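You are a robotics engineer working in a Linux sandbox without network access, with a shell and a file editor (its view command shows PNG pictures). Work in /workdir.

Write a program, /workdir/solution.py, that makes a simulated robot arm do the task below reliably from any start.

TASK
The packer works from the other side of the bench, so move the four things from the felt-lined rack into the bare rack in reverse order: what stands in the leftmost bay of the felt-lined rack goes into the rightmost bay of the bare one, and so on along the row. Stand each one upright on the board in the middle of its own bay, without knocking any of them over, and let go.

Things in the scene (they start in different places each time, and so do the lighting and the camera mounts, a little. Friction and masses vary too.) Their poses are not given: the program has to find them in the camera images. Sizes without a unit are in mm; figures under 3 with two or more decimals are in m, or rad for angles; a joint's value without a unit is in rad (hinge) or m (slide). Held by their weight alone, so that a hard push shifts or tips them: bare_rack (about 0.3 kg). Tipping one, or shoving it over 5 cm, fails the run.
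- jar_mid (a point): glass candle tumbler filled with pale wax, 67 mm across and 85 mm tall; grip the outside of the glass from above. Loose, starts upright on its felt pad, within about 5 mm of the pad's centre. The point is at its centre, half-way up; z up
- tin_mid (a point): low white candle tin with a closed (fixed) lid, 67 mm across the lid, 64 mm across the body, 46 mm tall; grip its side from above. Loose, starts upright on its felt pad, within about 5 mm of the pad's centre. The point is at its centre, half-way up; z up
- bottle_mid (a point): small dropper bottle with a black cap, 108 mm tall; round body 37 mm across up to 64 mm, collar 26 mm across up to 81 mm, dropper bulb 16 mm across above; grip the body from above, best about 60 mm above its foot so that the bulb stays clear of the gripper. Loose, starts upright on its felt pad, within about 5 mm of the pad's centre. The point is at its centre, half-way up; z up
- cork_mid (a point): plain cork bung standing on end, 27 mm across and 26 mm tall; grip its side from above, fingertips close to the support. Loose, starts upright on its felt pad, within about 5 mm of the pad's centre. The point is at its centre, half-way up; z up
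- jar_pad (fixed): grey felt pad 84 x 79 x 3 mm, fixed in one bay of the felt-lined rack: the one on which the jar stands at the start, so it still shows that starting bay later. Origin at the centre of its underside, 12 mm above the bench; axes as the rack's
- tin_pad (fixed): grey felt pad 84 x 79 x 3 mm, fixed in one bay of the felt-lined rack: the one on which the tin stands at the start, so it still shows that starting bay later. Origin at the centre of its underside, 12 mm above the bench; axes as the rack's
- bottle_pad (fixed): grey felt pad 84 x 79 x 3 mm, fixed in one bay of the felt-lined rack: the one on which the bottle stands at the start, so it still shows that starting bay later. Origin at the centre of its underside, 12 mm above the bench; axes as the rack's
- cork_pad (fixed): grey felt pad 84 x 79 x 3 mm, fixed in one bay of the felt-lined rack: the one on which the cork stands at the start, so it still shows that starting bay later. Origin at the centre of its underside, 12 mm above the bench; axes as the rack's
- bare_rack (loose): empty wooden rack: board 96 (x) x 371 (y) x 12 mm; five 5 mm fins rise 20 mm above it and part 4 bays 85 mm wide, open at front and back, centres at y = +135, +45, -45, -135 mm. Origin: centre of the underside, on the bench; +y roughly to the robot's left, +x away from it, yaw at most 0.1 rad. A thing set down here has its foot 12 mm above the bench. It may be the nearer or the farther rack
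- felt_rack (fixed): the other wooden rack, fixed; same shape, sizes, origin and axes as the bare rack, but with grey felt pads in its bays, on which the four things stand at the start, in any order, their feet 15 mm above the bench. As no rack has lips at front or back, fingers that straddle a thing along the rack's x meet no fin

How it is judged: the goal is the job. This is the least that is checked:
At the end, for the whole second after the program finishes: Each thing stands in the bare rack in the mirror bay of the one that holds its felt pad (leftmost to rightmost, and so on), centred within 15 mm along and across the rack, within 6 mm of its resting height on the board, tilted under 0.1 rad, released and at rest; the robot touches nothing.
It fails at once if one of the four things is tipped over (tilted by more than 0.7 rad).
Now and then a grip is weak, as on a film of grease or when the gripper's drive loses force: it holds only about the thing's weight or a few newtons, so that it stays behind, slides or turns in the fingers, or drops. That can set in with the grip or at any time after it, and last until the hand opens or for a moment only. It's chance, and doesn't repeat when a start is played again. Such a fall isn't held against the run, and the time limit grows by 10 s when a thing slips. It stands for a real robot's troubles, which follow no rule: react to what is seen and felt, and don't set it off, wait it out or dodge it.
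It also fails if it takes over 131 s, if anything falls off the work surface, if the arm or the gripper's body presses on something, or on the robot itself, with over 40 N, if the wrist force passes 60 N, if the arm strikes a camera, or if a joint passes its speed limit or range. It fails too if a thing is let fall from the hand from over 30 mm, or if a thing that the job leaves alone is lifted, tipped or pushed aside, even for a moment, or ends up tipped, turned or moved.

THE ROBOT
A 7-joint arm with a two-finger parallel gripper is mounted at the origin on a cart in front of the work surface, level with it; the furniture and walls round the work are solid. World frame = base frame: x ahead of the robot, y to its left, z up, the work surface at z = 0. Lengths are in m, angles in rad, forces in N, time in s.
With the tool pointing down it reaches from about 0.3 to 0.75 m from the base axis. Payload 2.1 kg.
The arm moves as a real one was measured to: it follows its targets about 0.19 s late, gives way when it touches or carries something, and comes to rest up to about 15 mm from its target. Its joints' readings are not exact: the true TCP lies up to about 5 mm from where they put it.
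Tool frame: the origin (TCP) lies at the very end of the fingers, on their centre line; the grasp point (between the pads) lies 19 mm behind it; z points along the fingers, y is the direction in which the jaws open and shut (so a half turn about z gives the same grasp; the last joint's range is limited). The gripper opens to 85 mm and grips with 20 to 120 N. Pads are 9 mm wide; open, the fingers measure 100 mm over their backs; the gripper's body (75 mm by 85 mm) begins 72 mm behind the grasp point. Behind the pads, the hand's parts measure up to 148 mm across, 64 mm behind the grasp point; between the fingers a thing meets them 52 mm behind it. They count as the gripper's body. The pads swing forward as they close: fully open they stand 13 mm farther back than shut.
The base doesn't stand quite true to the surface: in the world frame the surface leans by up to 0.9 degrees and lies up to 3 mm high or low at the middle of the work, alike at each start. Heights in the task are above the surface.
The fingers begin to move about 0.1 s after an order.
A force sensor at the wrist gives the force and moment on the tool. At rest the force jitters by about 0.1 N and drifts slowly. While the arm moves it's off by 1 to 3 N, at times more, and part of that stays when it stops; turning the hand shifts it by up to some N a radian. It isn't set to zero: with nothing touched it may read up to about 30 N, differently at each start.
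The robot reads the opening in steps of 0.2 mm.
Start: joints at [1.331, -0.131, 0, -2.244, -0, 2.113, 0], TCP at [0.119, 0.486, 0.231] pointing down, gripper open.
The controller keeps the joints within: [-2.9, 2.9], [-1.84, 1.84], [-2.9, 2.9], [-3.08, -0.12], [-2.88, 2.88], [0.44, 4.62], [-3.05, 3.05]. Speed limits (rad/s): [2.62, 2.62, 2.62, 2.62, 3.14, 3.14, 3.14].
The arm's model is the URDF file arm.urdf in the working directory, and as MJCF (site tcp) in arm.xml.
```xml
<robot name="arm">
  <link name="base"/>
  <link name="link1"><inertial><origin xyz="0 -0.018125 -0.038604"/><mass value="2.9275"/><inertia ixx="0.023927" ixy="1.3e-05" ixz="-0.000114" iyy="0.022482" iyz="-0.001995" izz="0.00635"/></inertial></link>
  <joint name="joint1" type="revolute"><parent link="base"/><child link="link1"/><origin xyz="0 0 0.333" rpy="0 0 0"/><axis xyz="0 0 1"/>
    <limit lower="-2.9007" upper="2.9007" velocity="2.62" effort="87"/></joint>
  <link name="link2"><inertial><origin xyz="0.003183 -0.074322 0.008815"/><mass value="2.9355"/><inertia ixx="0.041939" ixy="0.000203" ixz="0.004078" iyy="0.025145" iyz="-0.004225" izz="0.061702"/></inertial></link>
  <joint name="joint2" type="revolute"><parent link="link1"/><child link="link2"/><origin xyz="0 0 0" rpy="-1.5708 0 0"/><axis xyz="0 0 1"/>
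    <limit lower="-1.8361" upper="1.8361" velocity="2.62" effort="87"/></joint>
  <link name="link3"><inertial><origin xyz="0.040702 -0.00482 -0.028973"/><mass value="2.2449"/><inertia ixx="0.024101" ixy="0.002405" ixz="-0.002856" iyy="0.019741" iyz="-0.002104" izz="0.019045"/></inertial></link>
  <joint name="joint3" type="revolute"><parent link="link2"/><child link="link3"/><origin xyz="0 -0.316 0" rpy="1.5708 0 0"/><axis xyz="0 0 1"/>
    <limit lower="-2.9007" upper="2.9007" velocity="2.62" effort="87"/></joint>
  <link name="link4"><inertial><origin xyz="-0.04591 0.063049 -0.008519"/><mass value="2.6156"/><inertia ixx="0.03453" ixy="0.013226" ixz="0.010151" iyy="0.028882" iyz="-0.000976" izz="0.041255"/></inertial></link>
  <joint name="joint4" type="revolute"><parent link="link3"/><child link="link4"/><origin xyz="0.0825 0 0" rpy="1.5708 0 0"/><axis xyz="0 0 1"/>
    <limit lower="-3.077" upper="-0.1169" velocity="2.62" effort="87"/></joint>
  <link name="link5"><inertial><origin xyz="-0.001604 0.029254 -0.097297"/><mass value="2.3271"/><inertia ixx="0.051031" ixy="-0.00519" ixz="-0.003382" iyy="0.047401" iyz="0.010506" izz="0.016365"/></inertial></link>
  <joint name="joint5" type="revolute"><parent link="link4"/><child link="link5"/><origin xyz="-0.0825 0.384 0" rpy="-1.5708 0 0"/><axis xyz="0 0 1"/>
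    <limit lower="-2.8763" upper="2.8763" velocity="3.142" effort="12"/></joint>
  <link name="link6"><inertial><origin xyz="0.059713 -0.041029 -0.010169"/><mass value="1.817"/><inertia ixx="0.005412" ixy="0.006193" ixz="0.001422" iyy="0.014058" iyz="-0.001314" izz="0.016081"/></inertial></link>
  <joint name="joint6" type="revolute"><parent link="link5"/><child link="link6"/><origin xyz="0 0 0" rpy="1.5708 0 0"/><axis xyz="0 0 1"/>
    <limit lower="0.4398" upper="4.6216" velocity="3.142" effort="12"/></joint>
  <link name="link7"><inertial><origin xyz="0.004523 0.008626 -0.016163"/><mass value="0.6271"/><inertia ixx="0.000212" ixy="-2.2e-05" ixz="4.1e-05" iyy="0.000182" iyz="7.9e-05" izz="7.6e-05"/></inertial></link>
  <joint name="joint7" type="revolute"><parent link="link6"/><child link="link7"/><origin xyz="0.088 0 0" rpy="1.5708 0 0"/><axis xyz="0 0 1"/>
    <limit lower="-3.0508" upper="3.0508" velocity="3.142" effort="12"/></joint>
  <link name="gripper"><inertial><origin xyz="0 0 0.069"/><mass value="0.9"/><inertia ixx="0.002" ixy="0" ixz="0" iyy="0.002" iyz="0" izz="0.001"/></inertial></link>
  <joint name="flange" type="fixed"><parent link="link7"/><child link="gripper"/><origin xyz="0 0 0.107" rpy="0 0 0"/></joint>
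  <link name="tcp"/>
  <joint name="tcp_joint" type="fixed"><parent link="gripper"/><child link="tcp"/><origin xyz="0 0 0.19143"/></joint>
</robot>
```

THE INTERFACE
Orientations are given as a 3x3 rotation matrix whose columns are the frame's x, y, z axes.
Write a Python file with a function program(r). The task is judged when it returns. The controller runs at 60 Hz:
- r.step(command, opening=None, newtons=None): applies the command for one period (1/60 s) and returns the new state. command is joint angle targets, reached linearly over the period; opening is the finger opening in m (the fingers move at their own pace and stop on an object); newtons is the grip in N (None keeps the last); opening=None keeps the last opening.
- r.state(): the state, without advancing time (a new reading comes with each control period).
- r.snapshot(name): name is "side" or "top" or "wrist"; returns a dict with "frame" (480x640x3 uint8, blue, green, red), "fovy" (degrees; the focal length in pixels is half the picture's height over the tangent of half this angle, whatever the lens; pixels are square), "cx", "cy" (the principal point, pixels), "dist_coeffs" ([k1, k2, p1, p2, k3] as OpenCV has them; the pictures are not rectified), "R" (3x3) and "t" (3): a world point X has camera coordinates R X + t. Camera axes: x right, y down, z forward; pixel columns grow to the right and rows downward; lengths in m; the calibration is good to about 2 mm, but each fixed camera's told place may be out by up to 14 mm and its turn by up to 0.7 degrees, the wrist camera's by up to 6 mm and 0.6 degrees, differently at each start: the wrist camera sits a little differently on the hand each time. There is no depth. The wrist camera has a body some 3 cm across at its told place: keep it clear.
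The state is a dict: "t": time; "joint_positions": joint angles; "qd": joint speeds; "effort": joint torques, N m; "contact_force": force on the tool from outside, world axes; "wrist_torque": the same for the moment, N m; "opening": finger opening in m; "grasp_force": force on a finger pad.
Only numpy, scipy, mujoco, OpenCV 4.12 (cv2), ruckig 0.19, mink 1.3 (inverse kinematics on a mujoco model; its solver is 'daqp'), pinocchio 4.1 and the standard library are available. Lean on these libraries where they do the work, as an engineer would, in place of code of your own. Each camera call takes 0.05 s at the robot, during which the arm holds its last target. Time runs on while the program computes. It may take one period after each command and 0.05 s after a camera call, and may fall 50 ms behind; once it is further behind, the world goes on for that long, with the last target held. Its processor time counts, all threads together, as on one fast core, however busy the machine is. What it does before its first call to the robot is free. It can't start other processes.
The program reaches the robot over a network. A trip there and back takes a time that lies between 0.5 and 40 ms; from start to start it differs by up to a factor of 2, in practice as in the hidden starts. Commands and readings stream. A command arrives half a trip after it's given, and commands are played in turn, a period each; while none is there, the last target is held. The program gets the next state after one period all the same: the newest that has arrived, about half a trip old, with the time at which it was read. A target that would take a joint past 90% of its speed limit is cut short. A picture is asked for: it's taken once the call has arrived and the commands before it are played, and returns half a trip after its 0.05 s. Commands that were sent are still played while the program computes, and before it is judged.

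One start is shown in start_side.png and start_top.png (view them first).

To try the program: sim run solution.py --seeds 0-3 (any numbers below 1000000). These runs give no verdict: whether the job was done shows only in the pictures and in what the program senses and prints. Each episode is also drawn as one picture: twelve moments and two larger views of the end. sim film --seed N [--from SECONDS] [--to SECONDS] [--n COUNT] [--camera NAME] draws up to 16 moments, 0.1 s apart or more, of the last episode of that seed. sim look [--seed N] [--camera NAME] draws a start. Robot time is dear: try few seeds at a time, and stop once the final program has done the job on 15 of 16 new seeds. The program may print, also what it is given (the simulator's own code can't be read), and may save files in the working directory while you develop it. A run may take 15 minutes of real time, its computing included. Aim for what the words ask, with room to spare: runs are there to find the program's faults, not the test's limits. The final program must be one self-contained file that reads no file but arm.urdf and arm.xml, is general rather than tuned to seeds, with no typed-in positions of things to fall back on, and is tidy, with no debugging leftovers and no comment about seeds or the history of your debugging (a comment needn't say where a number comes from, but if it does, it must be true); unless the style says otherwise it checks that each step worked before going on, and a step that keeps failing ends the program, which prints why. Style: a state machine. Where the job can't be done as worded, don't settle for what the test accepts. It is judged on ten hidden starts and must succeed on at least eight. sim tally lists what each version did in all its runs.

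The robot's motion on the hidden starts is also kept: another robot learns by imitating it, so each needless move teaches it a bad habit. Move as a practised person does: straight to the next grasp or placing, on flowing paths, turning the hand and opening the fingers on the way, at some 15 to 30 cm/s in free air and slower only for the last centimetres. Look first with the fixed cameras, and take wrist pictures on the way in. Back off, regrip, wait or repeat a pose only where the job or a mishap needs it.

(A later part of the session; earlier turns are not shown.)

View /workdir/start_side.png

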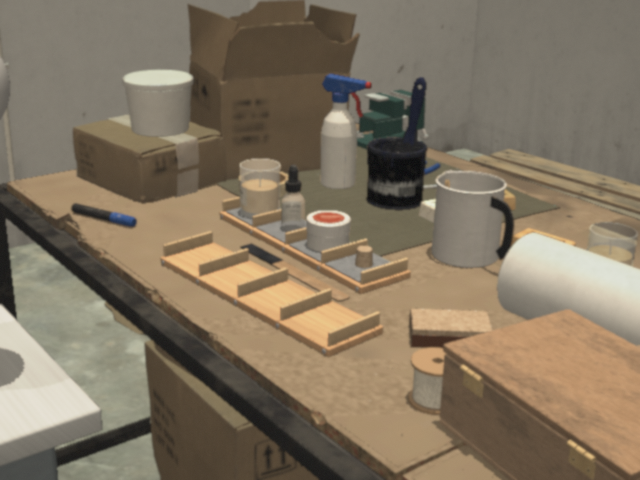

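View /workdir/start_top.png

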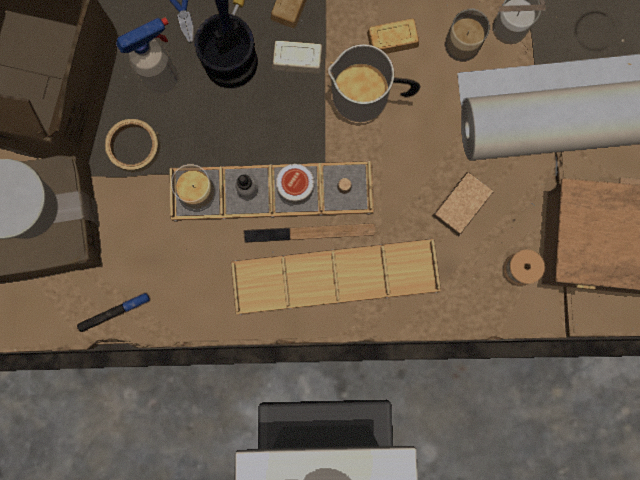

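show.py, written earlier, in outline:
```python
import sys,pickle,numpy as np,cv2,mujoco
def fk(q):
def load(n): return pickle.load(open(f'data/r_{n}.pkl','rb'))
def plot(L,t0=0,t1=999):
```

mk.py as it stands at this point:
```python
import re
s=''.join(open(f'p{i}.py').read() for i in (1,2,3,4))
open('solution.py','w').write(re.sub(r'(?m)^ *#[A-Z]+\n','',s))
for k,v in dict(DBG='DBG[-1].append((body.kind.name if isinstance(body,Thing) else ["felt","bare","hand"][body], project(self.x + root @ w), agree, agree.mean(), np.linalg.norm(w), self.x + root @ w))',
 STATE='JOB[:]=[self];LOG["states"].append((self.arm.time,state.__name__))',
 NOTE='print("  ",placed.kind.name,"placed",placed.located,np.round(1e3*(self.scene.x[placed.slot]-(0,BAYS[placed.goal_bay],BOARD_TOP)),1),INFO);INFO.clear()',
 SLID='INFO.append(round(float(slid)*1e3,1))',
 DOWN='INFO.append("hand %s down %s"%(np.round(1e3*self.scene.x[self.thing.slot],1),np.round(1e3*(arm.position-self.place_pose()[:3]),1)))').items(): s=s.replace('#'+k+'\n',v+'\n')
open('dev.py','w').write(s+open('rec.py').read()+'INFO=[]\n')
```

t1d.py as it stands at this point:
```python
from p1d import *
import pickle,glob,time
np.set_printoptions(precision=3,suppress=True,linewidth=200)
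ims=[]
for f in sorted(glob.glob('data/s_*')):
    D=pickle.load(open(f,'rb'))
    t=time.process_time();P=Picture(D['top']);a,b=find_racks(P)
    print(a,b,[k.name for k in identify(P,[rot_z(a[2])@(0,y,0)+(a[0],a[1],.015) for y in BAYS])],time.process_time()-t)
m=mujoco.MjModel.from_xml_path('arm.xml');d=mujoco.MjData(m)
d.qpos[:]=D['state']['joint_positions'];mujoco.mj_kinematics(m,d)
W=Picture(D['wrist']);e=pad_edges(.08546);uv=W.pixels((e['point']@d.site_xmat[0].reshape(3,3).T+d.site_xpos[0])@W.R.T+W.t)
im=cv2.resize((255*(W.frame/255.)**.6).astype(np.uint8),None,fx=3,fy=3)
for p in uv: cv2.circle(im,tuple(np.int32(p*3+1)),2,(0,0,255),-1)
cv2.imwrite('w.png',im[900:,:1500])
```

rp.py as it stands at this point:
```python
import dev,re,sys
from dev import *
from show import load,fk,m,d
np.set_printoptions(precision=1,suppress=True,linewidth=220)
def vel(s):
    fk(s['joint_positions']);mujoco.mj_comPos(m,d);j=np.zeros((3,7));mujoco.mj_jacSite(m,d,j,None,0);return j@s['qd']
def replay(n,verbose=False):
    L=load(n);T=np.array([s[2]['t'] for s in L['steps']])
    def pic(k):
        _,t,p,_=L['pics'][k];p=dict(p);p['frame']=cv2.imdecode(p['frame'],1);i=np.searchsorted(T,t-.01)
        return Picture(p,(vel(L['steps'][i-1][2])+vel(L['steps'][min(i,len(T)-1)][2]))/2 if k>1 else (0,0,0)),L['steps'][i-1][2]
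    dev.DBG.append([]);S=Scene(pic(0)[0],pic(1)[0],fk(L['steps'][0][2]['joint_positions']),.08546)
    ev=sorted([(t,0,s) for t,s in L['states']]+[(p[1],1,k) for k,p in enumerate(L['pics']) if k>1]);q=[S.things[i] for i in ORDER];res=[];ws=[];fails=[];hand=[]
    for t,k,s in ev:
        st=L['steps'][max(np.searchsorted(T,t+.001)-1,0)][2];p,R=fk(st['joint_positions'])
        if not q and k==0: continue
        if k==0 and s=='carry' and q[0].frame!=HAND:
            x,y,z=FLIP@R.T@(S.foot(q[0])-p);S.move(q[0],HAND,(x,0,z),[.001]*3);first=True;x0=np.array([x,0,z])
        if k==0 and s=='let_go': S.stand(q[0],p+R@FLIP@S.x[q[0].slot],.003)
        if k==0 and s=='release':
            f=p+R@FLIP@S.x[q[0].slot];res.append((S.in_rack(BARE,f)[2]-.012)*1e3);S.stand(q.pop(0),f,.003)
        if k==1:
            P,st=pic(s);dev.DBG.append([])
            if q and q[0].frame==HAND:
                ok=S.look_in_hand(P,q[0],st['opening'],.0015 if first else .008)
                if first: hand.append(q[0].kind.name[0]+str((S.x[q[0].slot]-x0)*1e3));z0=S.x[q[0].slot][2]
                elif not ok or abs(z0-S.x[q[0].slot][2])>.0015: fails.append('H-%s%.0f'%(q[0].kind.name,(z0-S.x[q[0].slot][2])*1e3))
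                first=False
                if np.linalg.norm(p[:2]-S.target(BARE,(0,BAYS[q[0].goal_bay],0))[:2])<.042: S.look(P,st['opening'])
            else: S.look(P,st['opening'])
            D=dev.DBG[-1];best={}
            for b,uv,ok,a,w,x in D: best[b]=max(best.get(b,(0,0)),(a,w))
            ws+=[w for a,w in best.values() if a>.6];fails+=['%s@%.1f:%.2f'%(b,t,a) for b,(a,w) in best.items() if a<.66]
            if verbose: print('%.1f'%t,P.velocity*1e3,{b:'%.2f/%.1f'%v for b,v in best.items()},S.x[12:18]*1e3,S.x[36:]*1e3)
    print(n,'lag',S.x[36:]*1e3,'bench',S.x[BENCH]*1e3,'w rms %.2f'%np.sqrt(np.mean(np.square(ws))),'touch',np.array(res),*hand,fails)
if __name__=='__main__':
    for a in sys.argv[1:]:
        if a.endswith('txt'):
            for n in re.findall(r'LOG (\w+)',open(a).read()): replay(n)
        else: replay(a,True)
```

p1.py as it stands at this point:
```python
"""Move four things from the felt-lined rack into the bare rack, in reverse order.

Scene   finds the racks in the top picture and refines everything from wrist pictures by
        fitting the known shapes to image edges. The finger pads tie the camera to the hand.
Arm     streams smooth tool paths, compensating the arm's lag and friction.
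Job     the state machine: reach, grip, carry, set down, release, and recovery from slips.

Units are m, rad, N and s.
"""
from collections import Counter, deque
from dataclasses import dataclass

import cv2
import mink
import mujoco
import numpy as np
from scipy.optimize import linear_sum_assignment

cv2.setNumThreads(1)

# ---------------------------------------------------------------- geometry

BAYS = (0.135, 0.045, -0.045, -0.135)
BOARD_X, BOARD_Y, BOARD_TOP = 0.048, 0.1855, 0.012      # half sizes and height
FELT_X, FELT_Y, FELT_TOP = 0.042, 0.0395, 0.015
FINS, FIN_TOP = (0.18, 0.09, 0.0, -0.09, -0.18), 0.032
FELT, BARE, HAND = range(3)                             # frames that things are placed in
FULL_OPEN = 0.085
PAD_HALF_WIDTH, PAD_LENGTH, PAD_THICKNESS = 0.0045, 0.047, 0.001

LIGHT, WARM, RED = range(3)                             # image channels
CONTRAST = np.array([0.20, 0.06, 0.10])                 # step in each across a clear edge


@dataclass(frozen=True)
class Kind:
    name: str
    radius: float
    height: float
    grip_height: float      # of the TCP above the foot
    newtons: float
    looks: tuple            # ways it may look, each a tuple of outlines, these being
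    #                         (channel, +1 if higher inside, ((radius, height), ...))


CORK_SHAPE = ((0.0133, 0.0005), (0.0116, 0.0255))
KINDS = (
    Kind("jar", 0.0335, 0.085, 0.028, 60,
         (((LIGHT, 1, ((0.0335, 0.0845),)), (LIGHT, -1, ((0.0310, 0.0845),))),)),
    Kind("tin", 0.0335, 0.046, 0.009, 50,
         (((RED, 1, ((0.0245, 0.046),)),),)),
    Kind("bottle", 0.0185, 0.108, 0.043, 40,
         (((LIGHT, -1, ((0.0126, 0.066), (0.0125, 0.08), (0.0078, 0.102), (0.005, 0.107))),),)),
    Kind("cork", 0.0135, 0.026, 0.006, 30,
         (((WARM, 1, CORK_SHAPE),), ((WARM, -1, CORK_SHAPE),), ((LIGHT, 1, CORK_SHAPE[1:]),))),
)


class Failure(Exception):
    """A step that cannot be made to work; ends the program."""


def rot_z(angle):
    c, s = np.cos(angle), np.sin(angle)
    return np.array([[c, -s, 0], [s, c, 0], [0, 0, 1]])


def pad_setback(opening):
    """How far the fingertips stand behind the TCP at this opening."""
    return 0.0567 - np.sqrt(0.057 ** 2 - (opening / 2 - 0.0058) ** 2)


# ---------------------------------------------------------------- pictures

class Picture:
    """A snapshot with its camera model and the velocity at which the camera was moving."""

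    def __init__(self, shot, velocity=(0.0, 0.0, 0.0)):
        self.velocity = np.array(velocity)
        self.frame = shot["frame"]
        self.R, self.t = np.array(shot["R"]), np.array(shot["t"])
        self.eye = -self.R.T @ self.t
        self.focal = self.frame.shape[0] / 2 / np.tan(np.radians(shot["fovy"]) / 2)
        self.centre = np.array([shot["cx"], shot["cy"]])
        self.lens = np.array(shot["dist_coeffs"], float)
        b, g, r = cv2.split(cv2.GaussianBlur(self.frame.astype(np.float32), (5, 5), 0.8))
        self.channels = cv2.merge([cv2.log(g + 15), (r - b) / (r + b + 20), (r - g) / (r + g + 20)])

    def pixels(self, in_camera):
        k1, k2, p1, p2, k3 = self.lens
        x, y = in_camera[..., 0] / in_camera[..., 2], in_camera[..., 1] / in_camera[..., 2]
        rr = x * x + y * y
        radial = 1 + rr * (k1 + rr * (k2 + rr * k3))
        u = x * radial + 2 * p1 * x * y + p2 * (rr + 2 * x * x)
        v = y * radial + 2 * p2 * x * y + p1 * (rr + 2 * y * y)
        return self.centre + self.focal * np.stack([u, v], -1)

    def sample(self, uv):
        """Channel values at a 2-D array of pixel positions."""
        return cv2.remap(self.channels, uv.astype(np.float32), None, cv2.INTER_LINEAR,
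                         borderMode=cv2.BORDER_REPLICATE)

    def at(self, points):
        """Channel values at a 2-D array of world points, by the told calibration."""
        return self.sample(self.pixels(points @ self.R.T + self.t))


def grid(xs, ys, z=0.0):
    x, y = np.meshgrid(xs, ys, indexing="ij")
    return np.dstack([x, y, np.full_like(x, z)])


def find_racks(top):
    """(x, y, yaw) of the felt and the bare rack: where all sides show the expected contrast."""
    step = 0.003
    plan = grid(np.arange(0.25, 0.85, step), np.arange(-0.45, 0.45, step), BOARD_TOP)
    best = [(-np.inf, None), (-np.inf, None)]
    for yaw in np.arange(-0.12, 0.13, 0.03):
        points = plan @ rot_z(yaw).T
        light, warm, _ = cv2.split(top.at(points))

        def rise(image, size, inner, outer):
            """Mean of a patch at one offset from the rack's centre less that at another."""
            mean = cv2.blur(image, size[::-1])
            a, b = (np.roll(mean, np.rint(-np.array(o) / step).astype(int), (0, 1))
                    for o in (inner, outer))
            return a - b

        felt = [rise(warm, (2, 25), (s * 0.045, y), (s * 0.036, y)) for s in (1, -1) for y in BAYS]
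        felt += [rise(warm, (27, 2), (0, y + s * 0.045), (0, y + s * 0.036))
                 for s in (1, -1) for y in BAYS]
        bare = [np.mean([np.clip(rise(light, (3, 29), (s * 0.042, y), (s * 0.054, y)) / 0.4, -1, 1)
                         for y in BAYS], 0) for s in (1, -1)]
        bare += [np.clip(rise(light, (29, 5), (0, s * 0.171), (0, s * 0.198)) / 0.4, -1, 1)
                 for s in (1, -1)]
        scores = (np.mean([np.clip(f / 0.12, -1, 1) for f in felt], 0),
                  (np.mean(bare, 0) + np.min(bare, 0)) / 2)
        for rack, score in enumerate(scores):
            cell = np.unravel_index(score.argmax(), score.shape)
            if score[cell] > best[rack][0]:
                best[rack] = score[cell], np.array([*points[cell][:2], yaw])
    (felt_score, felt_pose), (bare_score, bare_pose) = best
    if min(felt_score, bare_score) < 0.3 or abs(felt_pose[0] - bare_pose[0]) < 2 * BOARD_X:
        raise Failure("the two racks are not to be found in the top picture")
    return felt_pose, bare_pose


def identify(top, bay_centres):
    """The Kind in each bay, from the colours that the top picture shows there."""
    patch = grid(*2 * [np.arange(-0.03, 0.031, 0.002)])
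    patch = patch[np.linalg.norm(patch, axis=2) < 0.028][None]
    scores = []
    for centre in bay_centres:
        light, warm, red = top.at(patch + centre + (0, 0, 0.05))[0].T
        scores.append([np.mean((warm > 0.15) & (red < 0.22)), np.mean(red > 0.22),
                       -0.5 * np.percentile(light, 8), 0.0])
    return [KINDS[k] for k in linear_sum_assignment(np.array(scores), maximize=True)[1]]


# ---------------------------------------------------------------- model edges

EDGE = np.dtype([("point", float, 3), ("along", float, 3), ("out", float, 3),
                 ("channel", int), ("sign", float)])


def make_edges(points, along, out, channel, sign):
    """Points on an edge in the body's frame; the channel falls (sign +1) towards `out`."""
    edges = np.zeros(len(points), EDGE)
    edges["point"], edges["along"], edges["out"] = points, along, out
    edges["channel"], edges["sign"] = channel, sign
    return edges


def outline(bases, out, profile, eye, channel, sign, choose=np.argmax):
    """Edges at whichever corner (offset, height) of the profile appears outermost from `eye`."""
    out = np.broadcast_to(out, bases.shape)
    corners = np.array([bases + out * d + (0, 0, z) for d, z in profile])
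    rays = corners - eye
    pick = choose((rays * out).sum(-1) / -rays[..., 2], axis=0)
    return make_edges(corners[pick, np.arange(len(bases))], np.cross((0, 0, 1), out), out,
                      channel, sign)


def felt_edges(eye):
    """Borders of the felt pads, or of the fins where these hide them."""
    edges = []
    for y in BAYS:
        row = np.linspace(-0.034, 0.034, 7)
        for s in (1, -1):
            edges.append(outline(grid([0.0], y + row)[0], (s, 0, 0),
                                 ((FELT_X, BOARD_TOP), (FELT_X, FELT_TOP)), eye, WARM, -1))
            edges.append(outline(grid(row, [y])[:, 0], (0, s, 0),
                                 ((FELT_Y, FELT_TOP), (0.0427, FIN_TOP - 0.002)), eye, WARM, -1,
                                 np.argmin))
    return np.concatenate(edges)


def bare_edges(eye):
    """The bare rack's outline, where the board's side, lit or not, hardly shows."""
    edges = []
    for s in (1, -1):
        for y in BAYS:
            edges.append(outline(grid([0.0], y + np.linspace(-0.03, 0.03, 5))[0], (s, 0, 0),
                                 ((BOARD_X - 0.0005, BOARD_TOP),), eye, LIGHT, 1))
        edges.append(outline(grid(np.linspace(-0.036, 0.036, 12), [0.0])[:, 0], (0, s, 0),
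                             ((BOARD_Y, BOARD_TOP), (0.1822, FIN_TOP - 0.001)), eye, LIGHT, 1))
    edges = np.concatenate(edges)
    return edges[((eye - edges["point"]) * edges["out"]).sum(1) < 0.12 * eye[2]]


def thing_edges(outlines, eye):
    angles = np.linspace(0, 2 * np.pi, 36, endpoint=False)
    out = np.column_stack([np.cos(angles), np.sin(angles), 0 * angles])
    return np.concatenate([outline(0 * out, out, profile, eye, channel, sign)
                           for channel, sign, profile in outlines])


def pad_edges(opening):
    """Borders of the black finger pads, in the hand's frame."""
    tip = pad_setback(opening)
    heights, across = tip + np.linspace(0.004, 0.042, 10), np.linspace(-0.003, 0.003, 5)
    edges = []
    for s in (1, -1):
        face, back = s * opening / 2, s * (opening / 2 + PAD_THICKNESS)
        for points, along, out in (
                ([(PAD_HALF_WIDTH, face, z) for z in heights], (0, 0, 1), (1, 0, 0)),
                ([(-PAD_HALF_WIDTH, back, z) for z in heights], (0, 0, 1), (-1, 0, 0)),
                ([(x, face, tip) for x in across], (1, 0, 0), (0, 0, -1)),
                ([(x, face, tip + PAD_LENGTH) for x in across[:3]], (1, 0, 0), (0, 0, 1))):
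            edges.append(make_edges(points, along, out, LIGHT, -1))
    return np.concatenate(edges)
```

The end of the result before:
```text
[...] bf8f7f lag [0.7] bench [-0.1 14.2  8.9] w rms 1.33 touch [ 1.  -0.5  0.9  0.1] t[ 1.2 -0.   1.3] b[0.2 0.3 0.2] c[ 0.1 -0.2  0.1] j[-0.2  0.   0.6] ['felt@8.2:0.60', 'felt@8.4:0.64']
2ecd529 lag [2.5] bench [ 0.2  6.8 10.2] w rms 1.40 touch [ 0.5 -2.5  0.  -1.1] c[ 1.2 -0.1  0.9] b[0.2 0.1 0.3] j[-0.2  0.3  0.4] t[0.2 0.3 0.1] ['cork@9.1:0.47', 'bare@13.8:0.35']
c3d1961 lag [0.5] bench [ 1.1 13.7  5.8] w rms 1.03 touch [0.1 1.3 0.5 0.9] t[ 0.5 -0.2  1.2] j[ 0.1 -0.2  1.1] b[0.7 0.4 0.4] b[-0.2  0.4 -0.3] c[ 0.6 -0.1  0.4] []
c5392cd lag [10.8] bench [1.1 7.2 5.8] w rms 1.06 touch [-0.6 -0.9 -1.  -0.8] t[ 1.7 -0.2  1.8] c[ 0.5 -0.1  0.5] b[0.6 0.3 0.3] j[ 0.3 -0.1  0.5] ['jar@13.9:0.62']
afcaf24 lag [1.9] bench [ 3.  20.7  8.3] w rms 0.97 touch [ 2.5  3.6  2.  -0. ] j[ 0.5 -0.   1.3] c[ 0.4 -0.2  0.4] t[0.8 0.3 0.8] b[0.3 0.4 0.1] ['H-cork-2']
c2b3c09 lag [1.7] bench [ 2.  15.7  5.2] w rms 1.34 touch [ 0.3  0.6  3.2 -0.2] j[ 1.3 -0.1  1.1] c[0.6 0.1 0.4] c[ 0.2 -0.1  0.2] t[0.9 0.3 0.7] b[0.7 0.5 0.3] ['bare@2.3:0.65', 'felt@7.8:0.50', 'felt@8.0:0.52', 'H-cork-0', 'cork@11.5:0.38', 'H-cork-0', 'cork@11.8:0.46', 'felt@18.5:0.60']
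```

```bash
cd /workdir; python - <<'E'
s=open('rp.py').read()
s=s.replace("            if verbose:","""            if any(a<.66 for b,(a,w) in best.items()) and n!='bf546bb':
                im=P.frame.copy()
                for b,uv,ok,a,w,x in D:
                    for u,o in zip(uv,ok): cv2.circle(im,tuple(np.int32(u*8)),14,(0,255,0) if o else (0,0,255),-1,cv2.LINE_AA,3)
                cv2.putText(im,n+' %.1f'%t,(5,30),0,1,(255,255,255),2);IMS.append(im)
            if verbose:""").replace("def vel","IMS=[]\ndef vel")+"""    IMS=IMS[:16]
    while len(IMS)%4: IMS.append(IMS[0]*0)
    if IMS: cv2.imwrite('w.png',cv2.resize(np.vstack([np.hstack(IMS[i:i+4]) for i in range(0,len(IMS),4)]),None,fx=.75,fy=.75,interpolation=cv2.INTER_AREA))
"""
open('rp.py','w').write(s)
E
OPENBLAS_NUM_THREADS=1 python rp.py o1.txt o2.txt >/dev/null; OPENBLAS_NUM_THREADS=1; cp w.png w0.png; python rp.py 9507c22 | head -9
```

View /workdir/w0.png

```text
3.1 [ 222.8 -141.9  -20.4] {'hand': '0.93/0.5', 'felt': '1.00/2.0', 'bare': '0.93/1.3', 'jar': '0.57/1.1'} [-0.1  0.  -0.1  2.   4.6  0.8] [6.4]
3.4 [ 270.4 -137.2  -14.2] {'hand': '0.93/0.3', 'felt': '1.00/1.1', 'bare': '1.00/2.5', 'jar': '0.96/1.4', 'tin': '1.00/0.6'} [ 0.2  0.6  0.3  1.6 11.3 -2.3] [4.5]
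3.5 [ 119.5  -62.8 -103.1] {'felt': '1.00/0.5', 'bare': '0.33/2.3', 'jar': '1.00/0.3', 'tin': '1.00/0.5'} [ 0.1  0.7  0.2  1.6 12.1 -0.4] [3.5]
6.3 [-105.4 -181.5  -39.9] {'jar': '1.00/1.0', 'bare': '0.43/0.7'} [ 0.2  0.7  0.2  1.5 12.  -0.2] [3.5]
7.6 [ -5.3   0.2 172.3] {'bare': '0.48/0.4', 'jar': '0.99/0.5'} [ 0.1  0.8  0.3  1.4 11.8  0.6] [3.2]
8.4 [249.8 -54.   11.9] {'felt': '1.00/1.7', 'bare': '0.20/0.1', 'jar': '0.98/0.5', 'cork': '1.00/1.6', 'bottle': '1.00/1.2'} [ 0.5  2.3  0.4  1.4 11.8  1.1] [1.8]
8.7 [  48.3  -22.9 -160. ] {'felt': '1.00/0.5', 'cork': '1.00/0.7', 'bottle': '1.00/0.8'} [ 0.6  2.5  0.4  1.4 12.6  1.7] [1.6]
11.4 [-105.5  186.9  -26.9] {'bottle': '1.00/0.6', 'bare': '0.87/0.6'} [ 0.3  2.4  0.7  1.5 13.3  1.3] [1.5]
12.8 [ 85.7 -70.4  98.2] {'bare': '0.89/0.4', 'bottle': '1.00/0.7'} [ 0.1  2.3  1.   1.5 13.9  1.3] [1.5]
```

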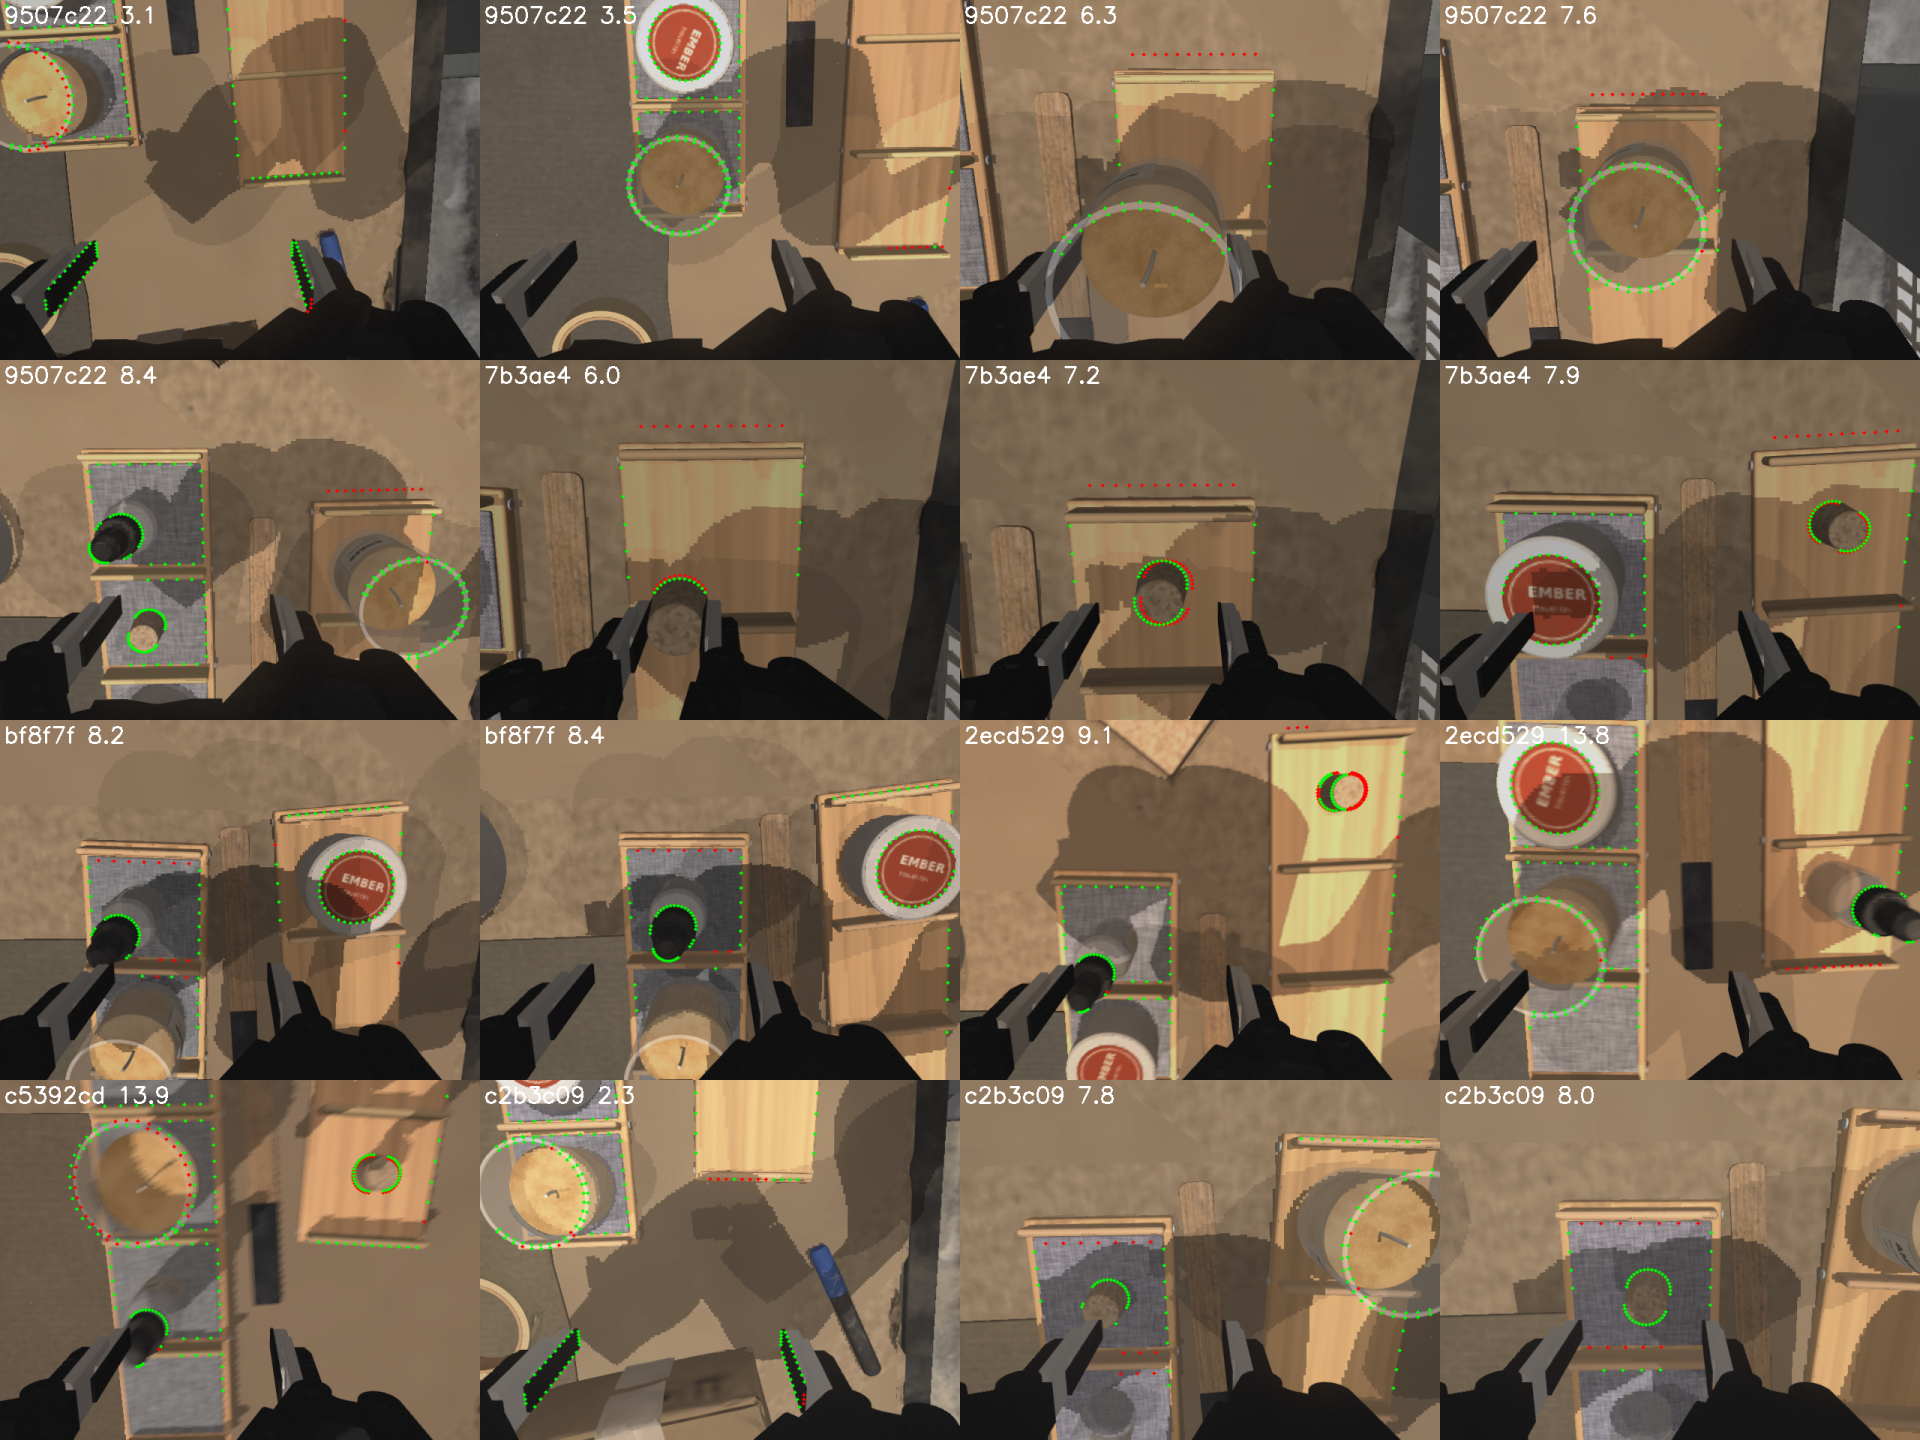

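```bash
cd /workdir; cat > t7.py <<'E'
from show import *
import re
ims=[]
for n in re.findall(r'LOG (\w+)',open('o1.txt').read()+open('o2.txt').read()):
    L=load(n);row=[]
    for k in (0,3):
        im=cv2.imdecode(L['pics'][k][2]['frame'],1);im=im[130:350,140:470] if k==0 else im[:293,200:640]
        B,G,R=cv2.split(cv2.GaussianBlur(im.astype('f'),(5,5),.8))
        f=lambda c,k:cv2.cvtColor(np.uint8(np.clip(110+(c-np.median(c))*k,0,255)),8)
        row+=[cv2.resize(x,(320,213)) for x in (im,f((R-B)/(R+B+20),1000),f((G-B)/(G+B+20),1400))]
    ims.append(np.hstack(row))
cv2.imwrite('w.png',np.vstack([ims[i] for i in (0,1,3,4,5,7,8,9,11)]))
E
python t7.py
```

View /workdir/w.png

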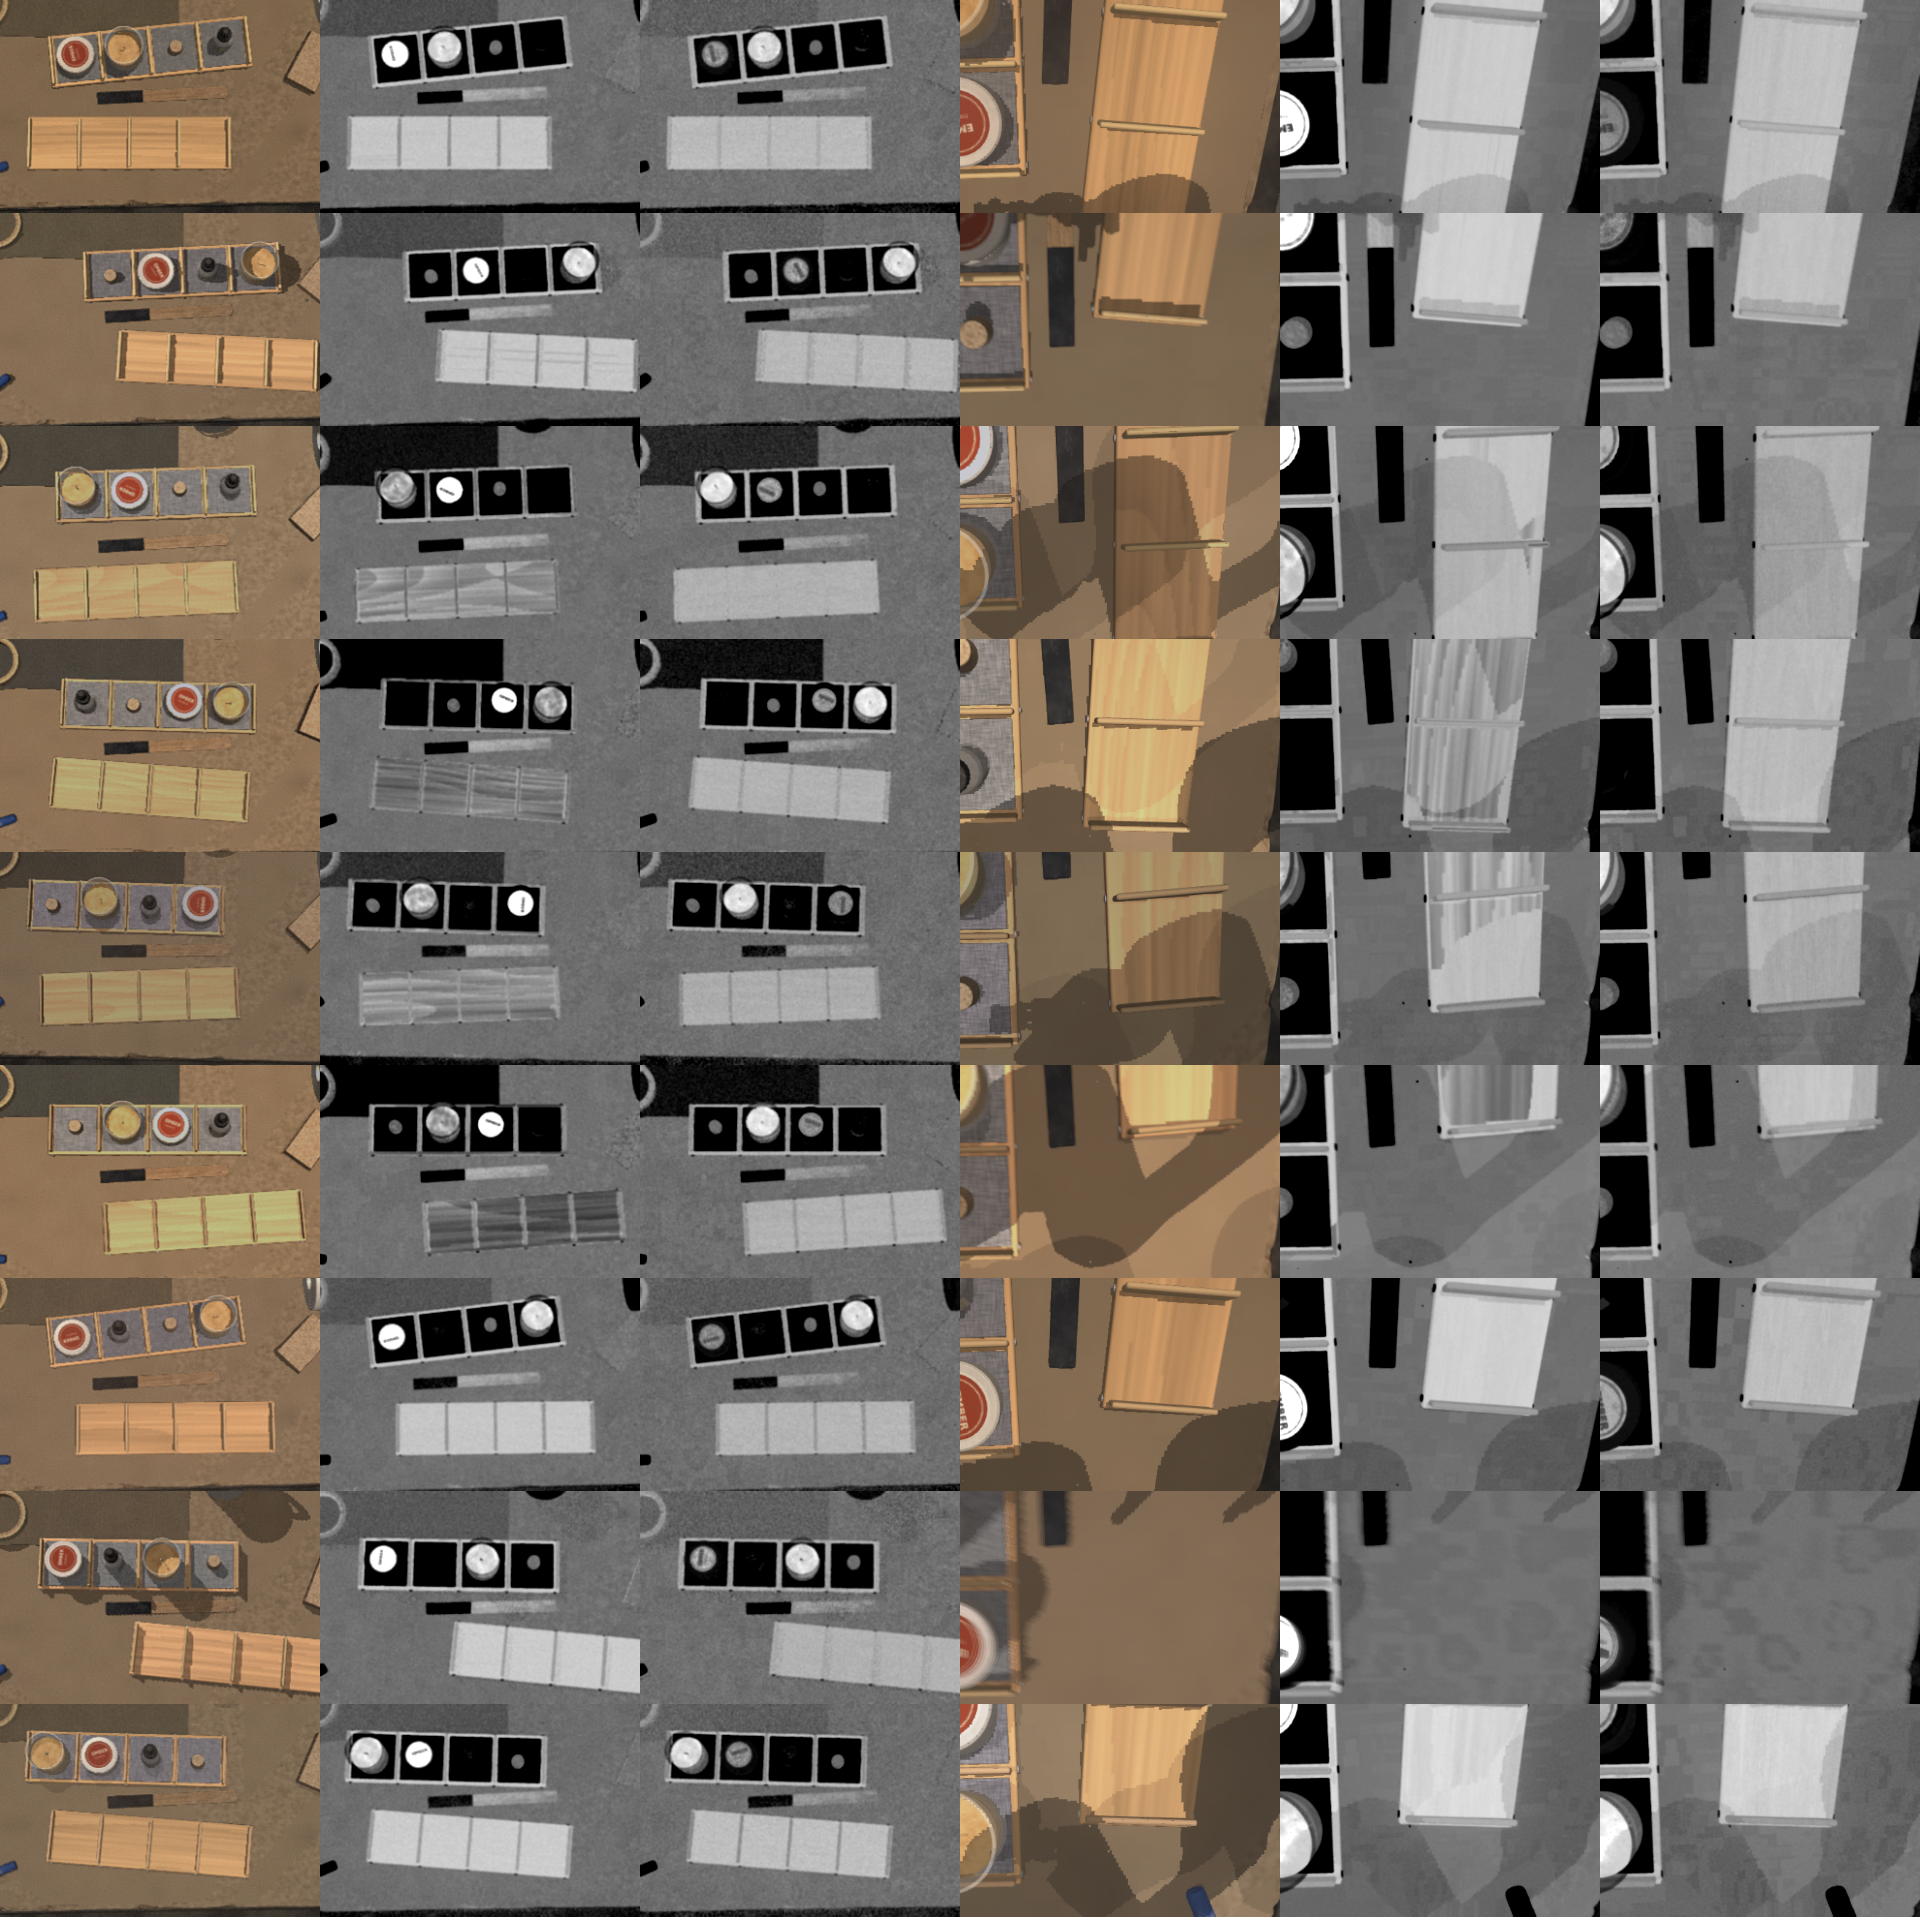

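```bash
cd /workdir; python - <<'E'
s=open('p1.py').read()
s=s.replace("WARM","YELLOW").replace("(r - b) / (r + b + 20), (r - g) / (r + g + 20)])","(g - b) / (g + b + 10), (r - g) / (r + g + 10)])").replace("0.20, 0.06, 0.10","0.20, 0.035, 0.10")
s=s.replace("LIGHT, YELLOW, RED = range(3)                             # image channels","LIGHT, YELLOW, RED = range(3)                           # channels; the colours ignore shadows")
s=s.replace("light, warm, _ = cv2.split(top.at(points))","yellow = top.at(points)[..., YELLOW]").replace("def rise(image, size, inner, outer)","def rise(size, inner, outer)").replace("cv2.blur(image,","cv2.blur(yellow,")
a=s.index("        felt = [rise(");b=s.index("        for rack, score in enumerate")
s=s[:a]+'''        felt = [rise((2, 25), (s * 0.045, y), (s * 0.036, y)) for s in (1, -1) for y in BAYS]
        felt += [rise((27, 2), (0, y + s * 0.045), (0, y + s * 0.036))
                 for s in (1, -1) for y in BAYS]
        bare = [rise((3, 29), (s * 0.039, y), (s * 0.057, y)) for s in (1, -1) for y in BAYS]
        bare += [rise((29, 5), (0, s * 0.174), (0, s * 0.198)) for s in (1, -1, 1, -1)]
        scores = (np.mean([np.clip(f / 0.12, -1, 1) for f in felt], 0),
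                  np.mean([np.clip(b / 0.06, -1, 1) for b in bare], 0))
'''+s[b:]
s=s.replace("light, warm, red =","light, yellow, red =").replace("(warm > 0.15)","(yellow > 0.12)")
a=s.index("def bare_edges");b=s.index("def thing_edges")
s=s[:a]+'''def bare_edges(eye):
    """The bare rack's outline against the bench."""
    side = ((BOARD_X, 0.001), (BOARD_X, BOARD_TOP - 0.001))
    end = ((BOARD_Y, 0.001), (BOARD_Y, BOARD_TOP - 0.001), (0.1822, FIN_TOP - 0.001))
    along = np.add.outer(BAYS, np.linspace(-0.026, 0.026, 5)).ravel()
    across = np.linspace(-0.034, 0.034, 12)
    return np.concatenate(
        [outline(grid([0.0], along)[0], (s, 0, 0), side, eye, YELLOW, 1) for s in (1, -1)]
        + [outline(grid(across, [0.0])[:, 0], (0, s, 0), end, eye, YELLOW, 1) for s in (1, -1)])


'''+s[b:]
s=s.replace("    (felt_score, felt_pose), (b","    #SCORE\n    (felt_score, felt_pose), (b")
open('p1.py','w').write(s)
E
python mk.py; sed 's/#SCORE/print("%.2f %.2f"%(best[0][0],best[1][0]),end=" ")/; s/^    return \[KINDS\[k\]/    print(np.array(scores)[:,:3].T.round(2).tolist(),end=" ")\n&/' p1.py > p1d.py; python t1d.py; export OPENBLAS_NUM_THREADS=1; python rp.py o1.txt o2.txt
```

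```text
0.93 0.89 [[0.03, 0.98, 0.17, 0.0], [0.61, 0.0, 0.0, 0.0], [-2.14, -2.43, -2.27, -1.89]] [0.607 0.061 0.09 ] [ 0.436  0.101 -0.03 ] ['tin', 'jar', 'cork', 'bottle'] 0.19018550600000017
0.87 0.57 [[0.0, 0.0, 0.03, 0.95], [0.6, 0.0, 0.0, 0.0], [-2.16, -1.96, -2.33, -2.4]] [ 0.633  0.027 -0.09 ] [ 0.447 -0.024 -0.06 ] ['tin', 'bottle', 'cork', 'jar'] 0.17557809199999985
0.90 0.78 [[0.99, 0.01, 0.11, 0.0], [0.0, 0.59, 0.0, 0.0], [-2.52, -2.19, -2.38, -1.97]] [0.616 0.036 0.   ] [0.436 0.075 0.   ] ['jar', 'tin', 'cork', 'bottle'] 0.182779507
0.87 0.75 [[1.0, 0.0, 0.0, 0.0], [0.0, 0.0, 0.57, 0.0], [-2.51, -2.35, -2.15, -1.97]] [0.615 0.033 0.03 ] [ 0.442 -0.066 -0.06 ] ['jar', 'cork', 'tin', 'bottle'] 0.19403280800000022
0.87 0.86 [[0.14, 0.0, 0.0, 0.8], [0.0, 0.57, 0.0, 0.0], [-2.31, -2.16, -1.95, -2.27]] [ 0.628 -0.002  0.03 ] [ 0.453 -0.065 -0.09 ] ['cork', 'tin', 'bottle', 'jar'] 0.18803251900000006
0.92 0.79 [[0.0, 0.15, 0.03, 0.92], [0.0, 0.0, 0.6, 0.0], [-1.95, -2.33, -2.18, -2.34]] [ 0.611  0.036 -0.03 ] [ 0.452  0.054 -0.12 ] ['bottle', 'cork', 'tin', 'jar'] 0.19091734399999982
0.91 0.70 [[0.0, 0.96, 0.0, 0.0], [0.0, 0.0, 0.0, 0.58], [-2.26, -2.4, -2.0, -2.16]] [0.616 0.093 0.   ] [0.448 0.06  0.06 ] ['cork', 'jar', 'bottle', 'tin'] 0.2044073059999998
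0.93 0.93 [[0.0, 0.05, 0.99, 0.0], [0.59, 0.0, 0.0, 0.0], [-2.1, -2.27, -2.43, -1.89]] [ 0.623  0.098 -0.06 ] [0.454 0.069 0.06 ] ['tin', 'cork', 'jar', 'bottle'] 0.19743746200000034
0.92 0.78 [[0.18, 0.96, 0.06, 0.0], [0.0, 0.0, 0.62, 0.0], [-2.33, -2.46, -2.19, -1.96]] [ 0.621  0.044 -0.03 ] [ 0.441 -0.059  0.03 ] ['cork', 'jar', 'tin', 'bottle'] 0.1789416530000003
0.86 0.79 [[0.99, 0.0, 0.11, 0.0], [0.0, 0.0, 0.0, 0.59], [-2.39, -1.89, -2.38, -2.18]] [0.641 0.108 0.06 ] [ 0.465 -0.039  0.09 ] ['jar', 'bottle', 'cork', 'tin'] 0.21773777500000024
0.94 0.78 [[0.0, 0.0, 0.1, 1.0], [0.58, 0.0, 0.0, 0.0], [-2.2, -2.07, -2.33, -2.47]] [0.63  0.045 0.09 ] [ 0.442 -0.007 -0.03 ] ['tin', 'bottle', 'cork', 'jar'] 0.21502569500000002
0.94 0.79 [[0.0, 0.0, 0.96, 0.0], [0.6, 0.0, 0.0, 0.0], [-2.15, -1.86, -2.31, -2.24]] [0.598 0.081 0.   ] [ 0.429 -0.096 -0.09 ] ['tin', 'bottle', 'jar', 'cork'] 0.19933547800000007
0.88 0.73 [[0.96, 0.0, 0.0, 0.0], [0.0, 0.59, 0.0, 0.0], [-2.46, -2.17, -1.97, -2.31]] [ 0.619  0.029 -0.06 ] [ 0.446  0.092 -0.09 ] ['jar', 'tin', 'bottle', 'cork'] 0.20400737399999969
0.88 0.91 [[0.86, 0.0, 0.0, 0.0], [0.0, 0.54, 0.0, 0.0], [-2.4, -2.18, -2.05, -2.37]] [ 0.63   0.115 -0.06 ] [ 0.466  0.071 -0.12 ] ['jar', 'tin', 'bottle', 'cork'] 0.21435178700000002
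bf546bb lag [1.2] bench [ 2.  13.1  6.4] w rms 1.01 touch [-0.5 -8.7 -0.   0.3] t[1.1 0.  0.7] b[0. 0. 0.] j[ 0.1 -0.1  0.4] c[ 0.4 -0.   0.2] ['bottle@11.8:0.23', 'bottle@14.0:0.22']
9d3849d lag [3.8] bench [ 1.5 15.9  0.7] w rms 1.15 touch [-0.5  0.6 -2.   1.4] c[ 1.4 -0.1  1.1] j[0.9 0.1 0.3] t[1.  1.3 0.5] b[0.9 0.1 0.7] []
9319008 lag [0.6] bench [ 1.7 13.4  4.3] w rms 1.01 touch [ 0.5 -0.1  0.7  0.4] j[ 1.3 -0.1  0.1] b[1.  0.  0.6] c[0.5 0.  0.3] t[0.8 0.1 0.8] []
9507c22 lag [0.5] bench [ 1.7 13.1  4.9] w rms 0.96 touch [-0.4  1.1  0.1  0.9] j[0.4 0.5 0.9] b[0.5 0.2 0.3] t[0.7 0.1 0.7] c[ 0.4 -0.   0.3] ['jar@3.1:0.57']
ea3ffa1 lag [0.4] bench [ 1.8 14.9  5.1] w rms 1.12 touch [-1.  -0.3  0.7 -0.4] b[0.6 0.3 0.4] j[ 0.8 -0.   0.8] c[ 0.4 -0.1  0.2] t[0.9 0.3 0.3] []
7b3ae4 lag [1.1] bench [ 2.  14.3  4.1] w rms 1.08 touch [ 0.3  2.2 -0.9  0.7] c[ 1.1 -0.1  0.8] t[1.6 1.  1.1] j[0.6 0.3 0.8] b[0.8 0.4 0.6] []
bf8f7f lag [0.7] bench [ 1.9 14.4  6. ] w rms 0.90 touch [-0.8  1.3  0.3 -0.2] t[1.2 0.  1.1] b[0.5 0.5 0.2] c[ 0.3 -0.1  0.3] j[ 0.2 -0.   0.6] []
2ecd529 lag [4.3] bench [2.1 9.5 6.4] w rms 1.06 touch [-0.2  0.5 -0.1 -0.3] c[ 1.3 -0.1  1. ] b[0.7 0.2 0.5] j[0.4 0.3 0.9] t[0.7 0.3 0.4] []
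c3d1961 lag [0.7] bench [ 1.4 15.   3.8] w rms 0.82 touch [-0.5  1.4  0.4  0.7] t[ 1.1 -0.   1.1] j[0.6 0.  0.7] b[0.9 0.4 0.5] b[-0.1  0.5 -0.2] c[ 0.6 -0.   0.4] []
c5392cd lag [10.5] bench [0.7 6.3 3.9] w rms 1.10 touch [-0.8 -0.7 -1.9 -1. ] t[ 2.3 -0.2  2.1] c[ 0.8 -0.   0.6] b[0.9 0.2 0.7] j[ 0.6 -0.1  0.8] ['jar@13.9:0.62']
afcaf24 lag [1.9] bench [ 3.9 16.1  6.4] w rms 0.91 touch [ 0.9  2.7  1.1 -0.5] j[ 0.6 -0.   1.2] c[ 0.5 -0.1  0.4] t[0.9 0.3 0.8] b[0.3 0.5 0. ] []
c2b3c09 lag [1.1] bench [ 2.5 15.9  5.2] w rms 0.92 touch [-0.   0.6  3.4 -0.3] j[ 1.3 -0.1  0.9] c[0.8 0.  0.6] c[ 0.2 -0.1  0.2] t[0.8 0.2 0.6] b[0.6 0.6 0.2] ['H-cork-0', 'cork@11.5:0.38', 'H-cork-0', 'cork@11.8:0.38']
```

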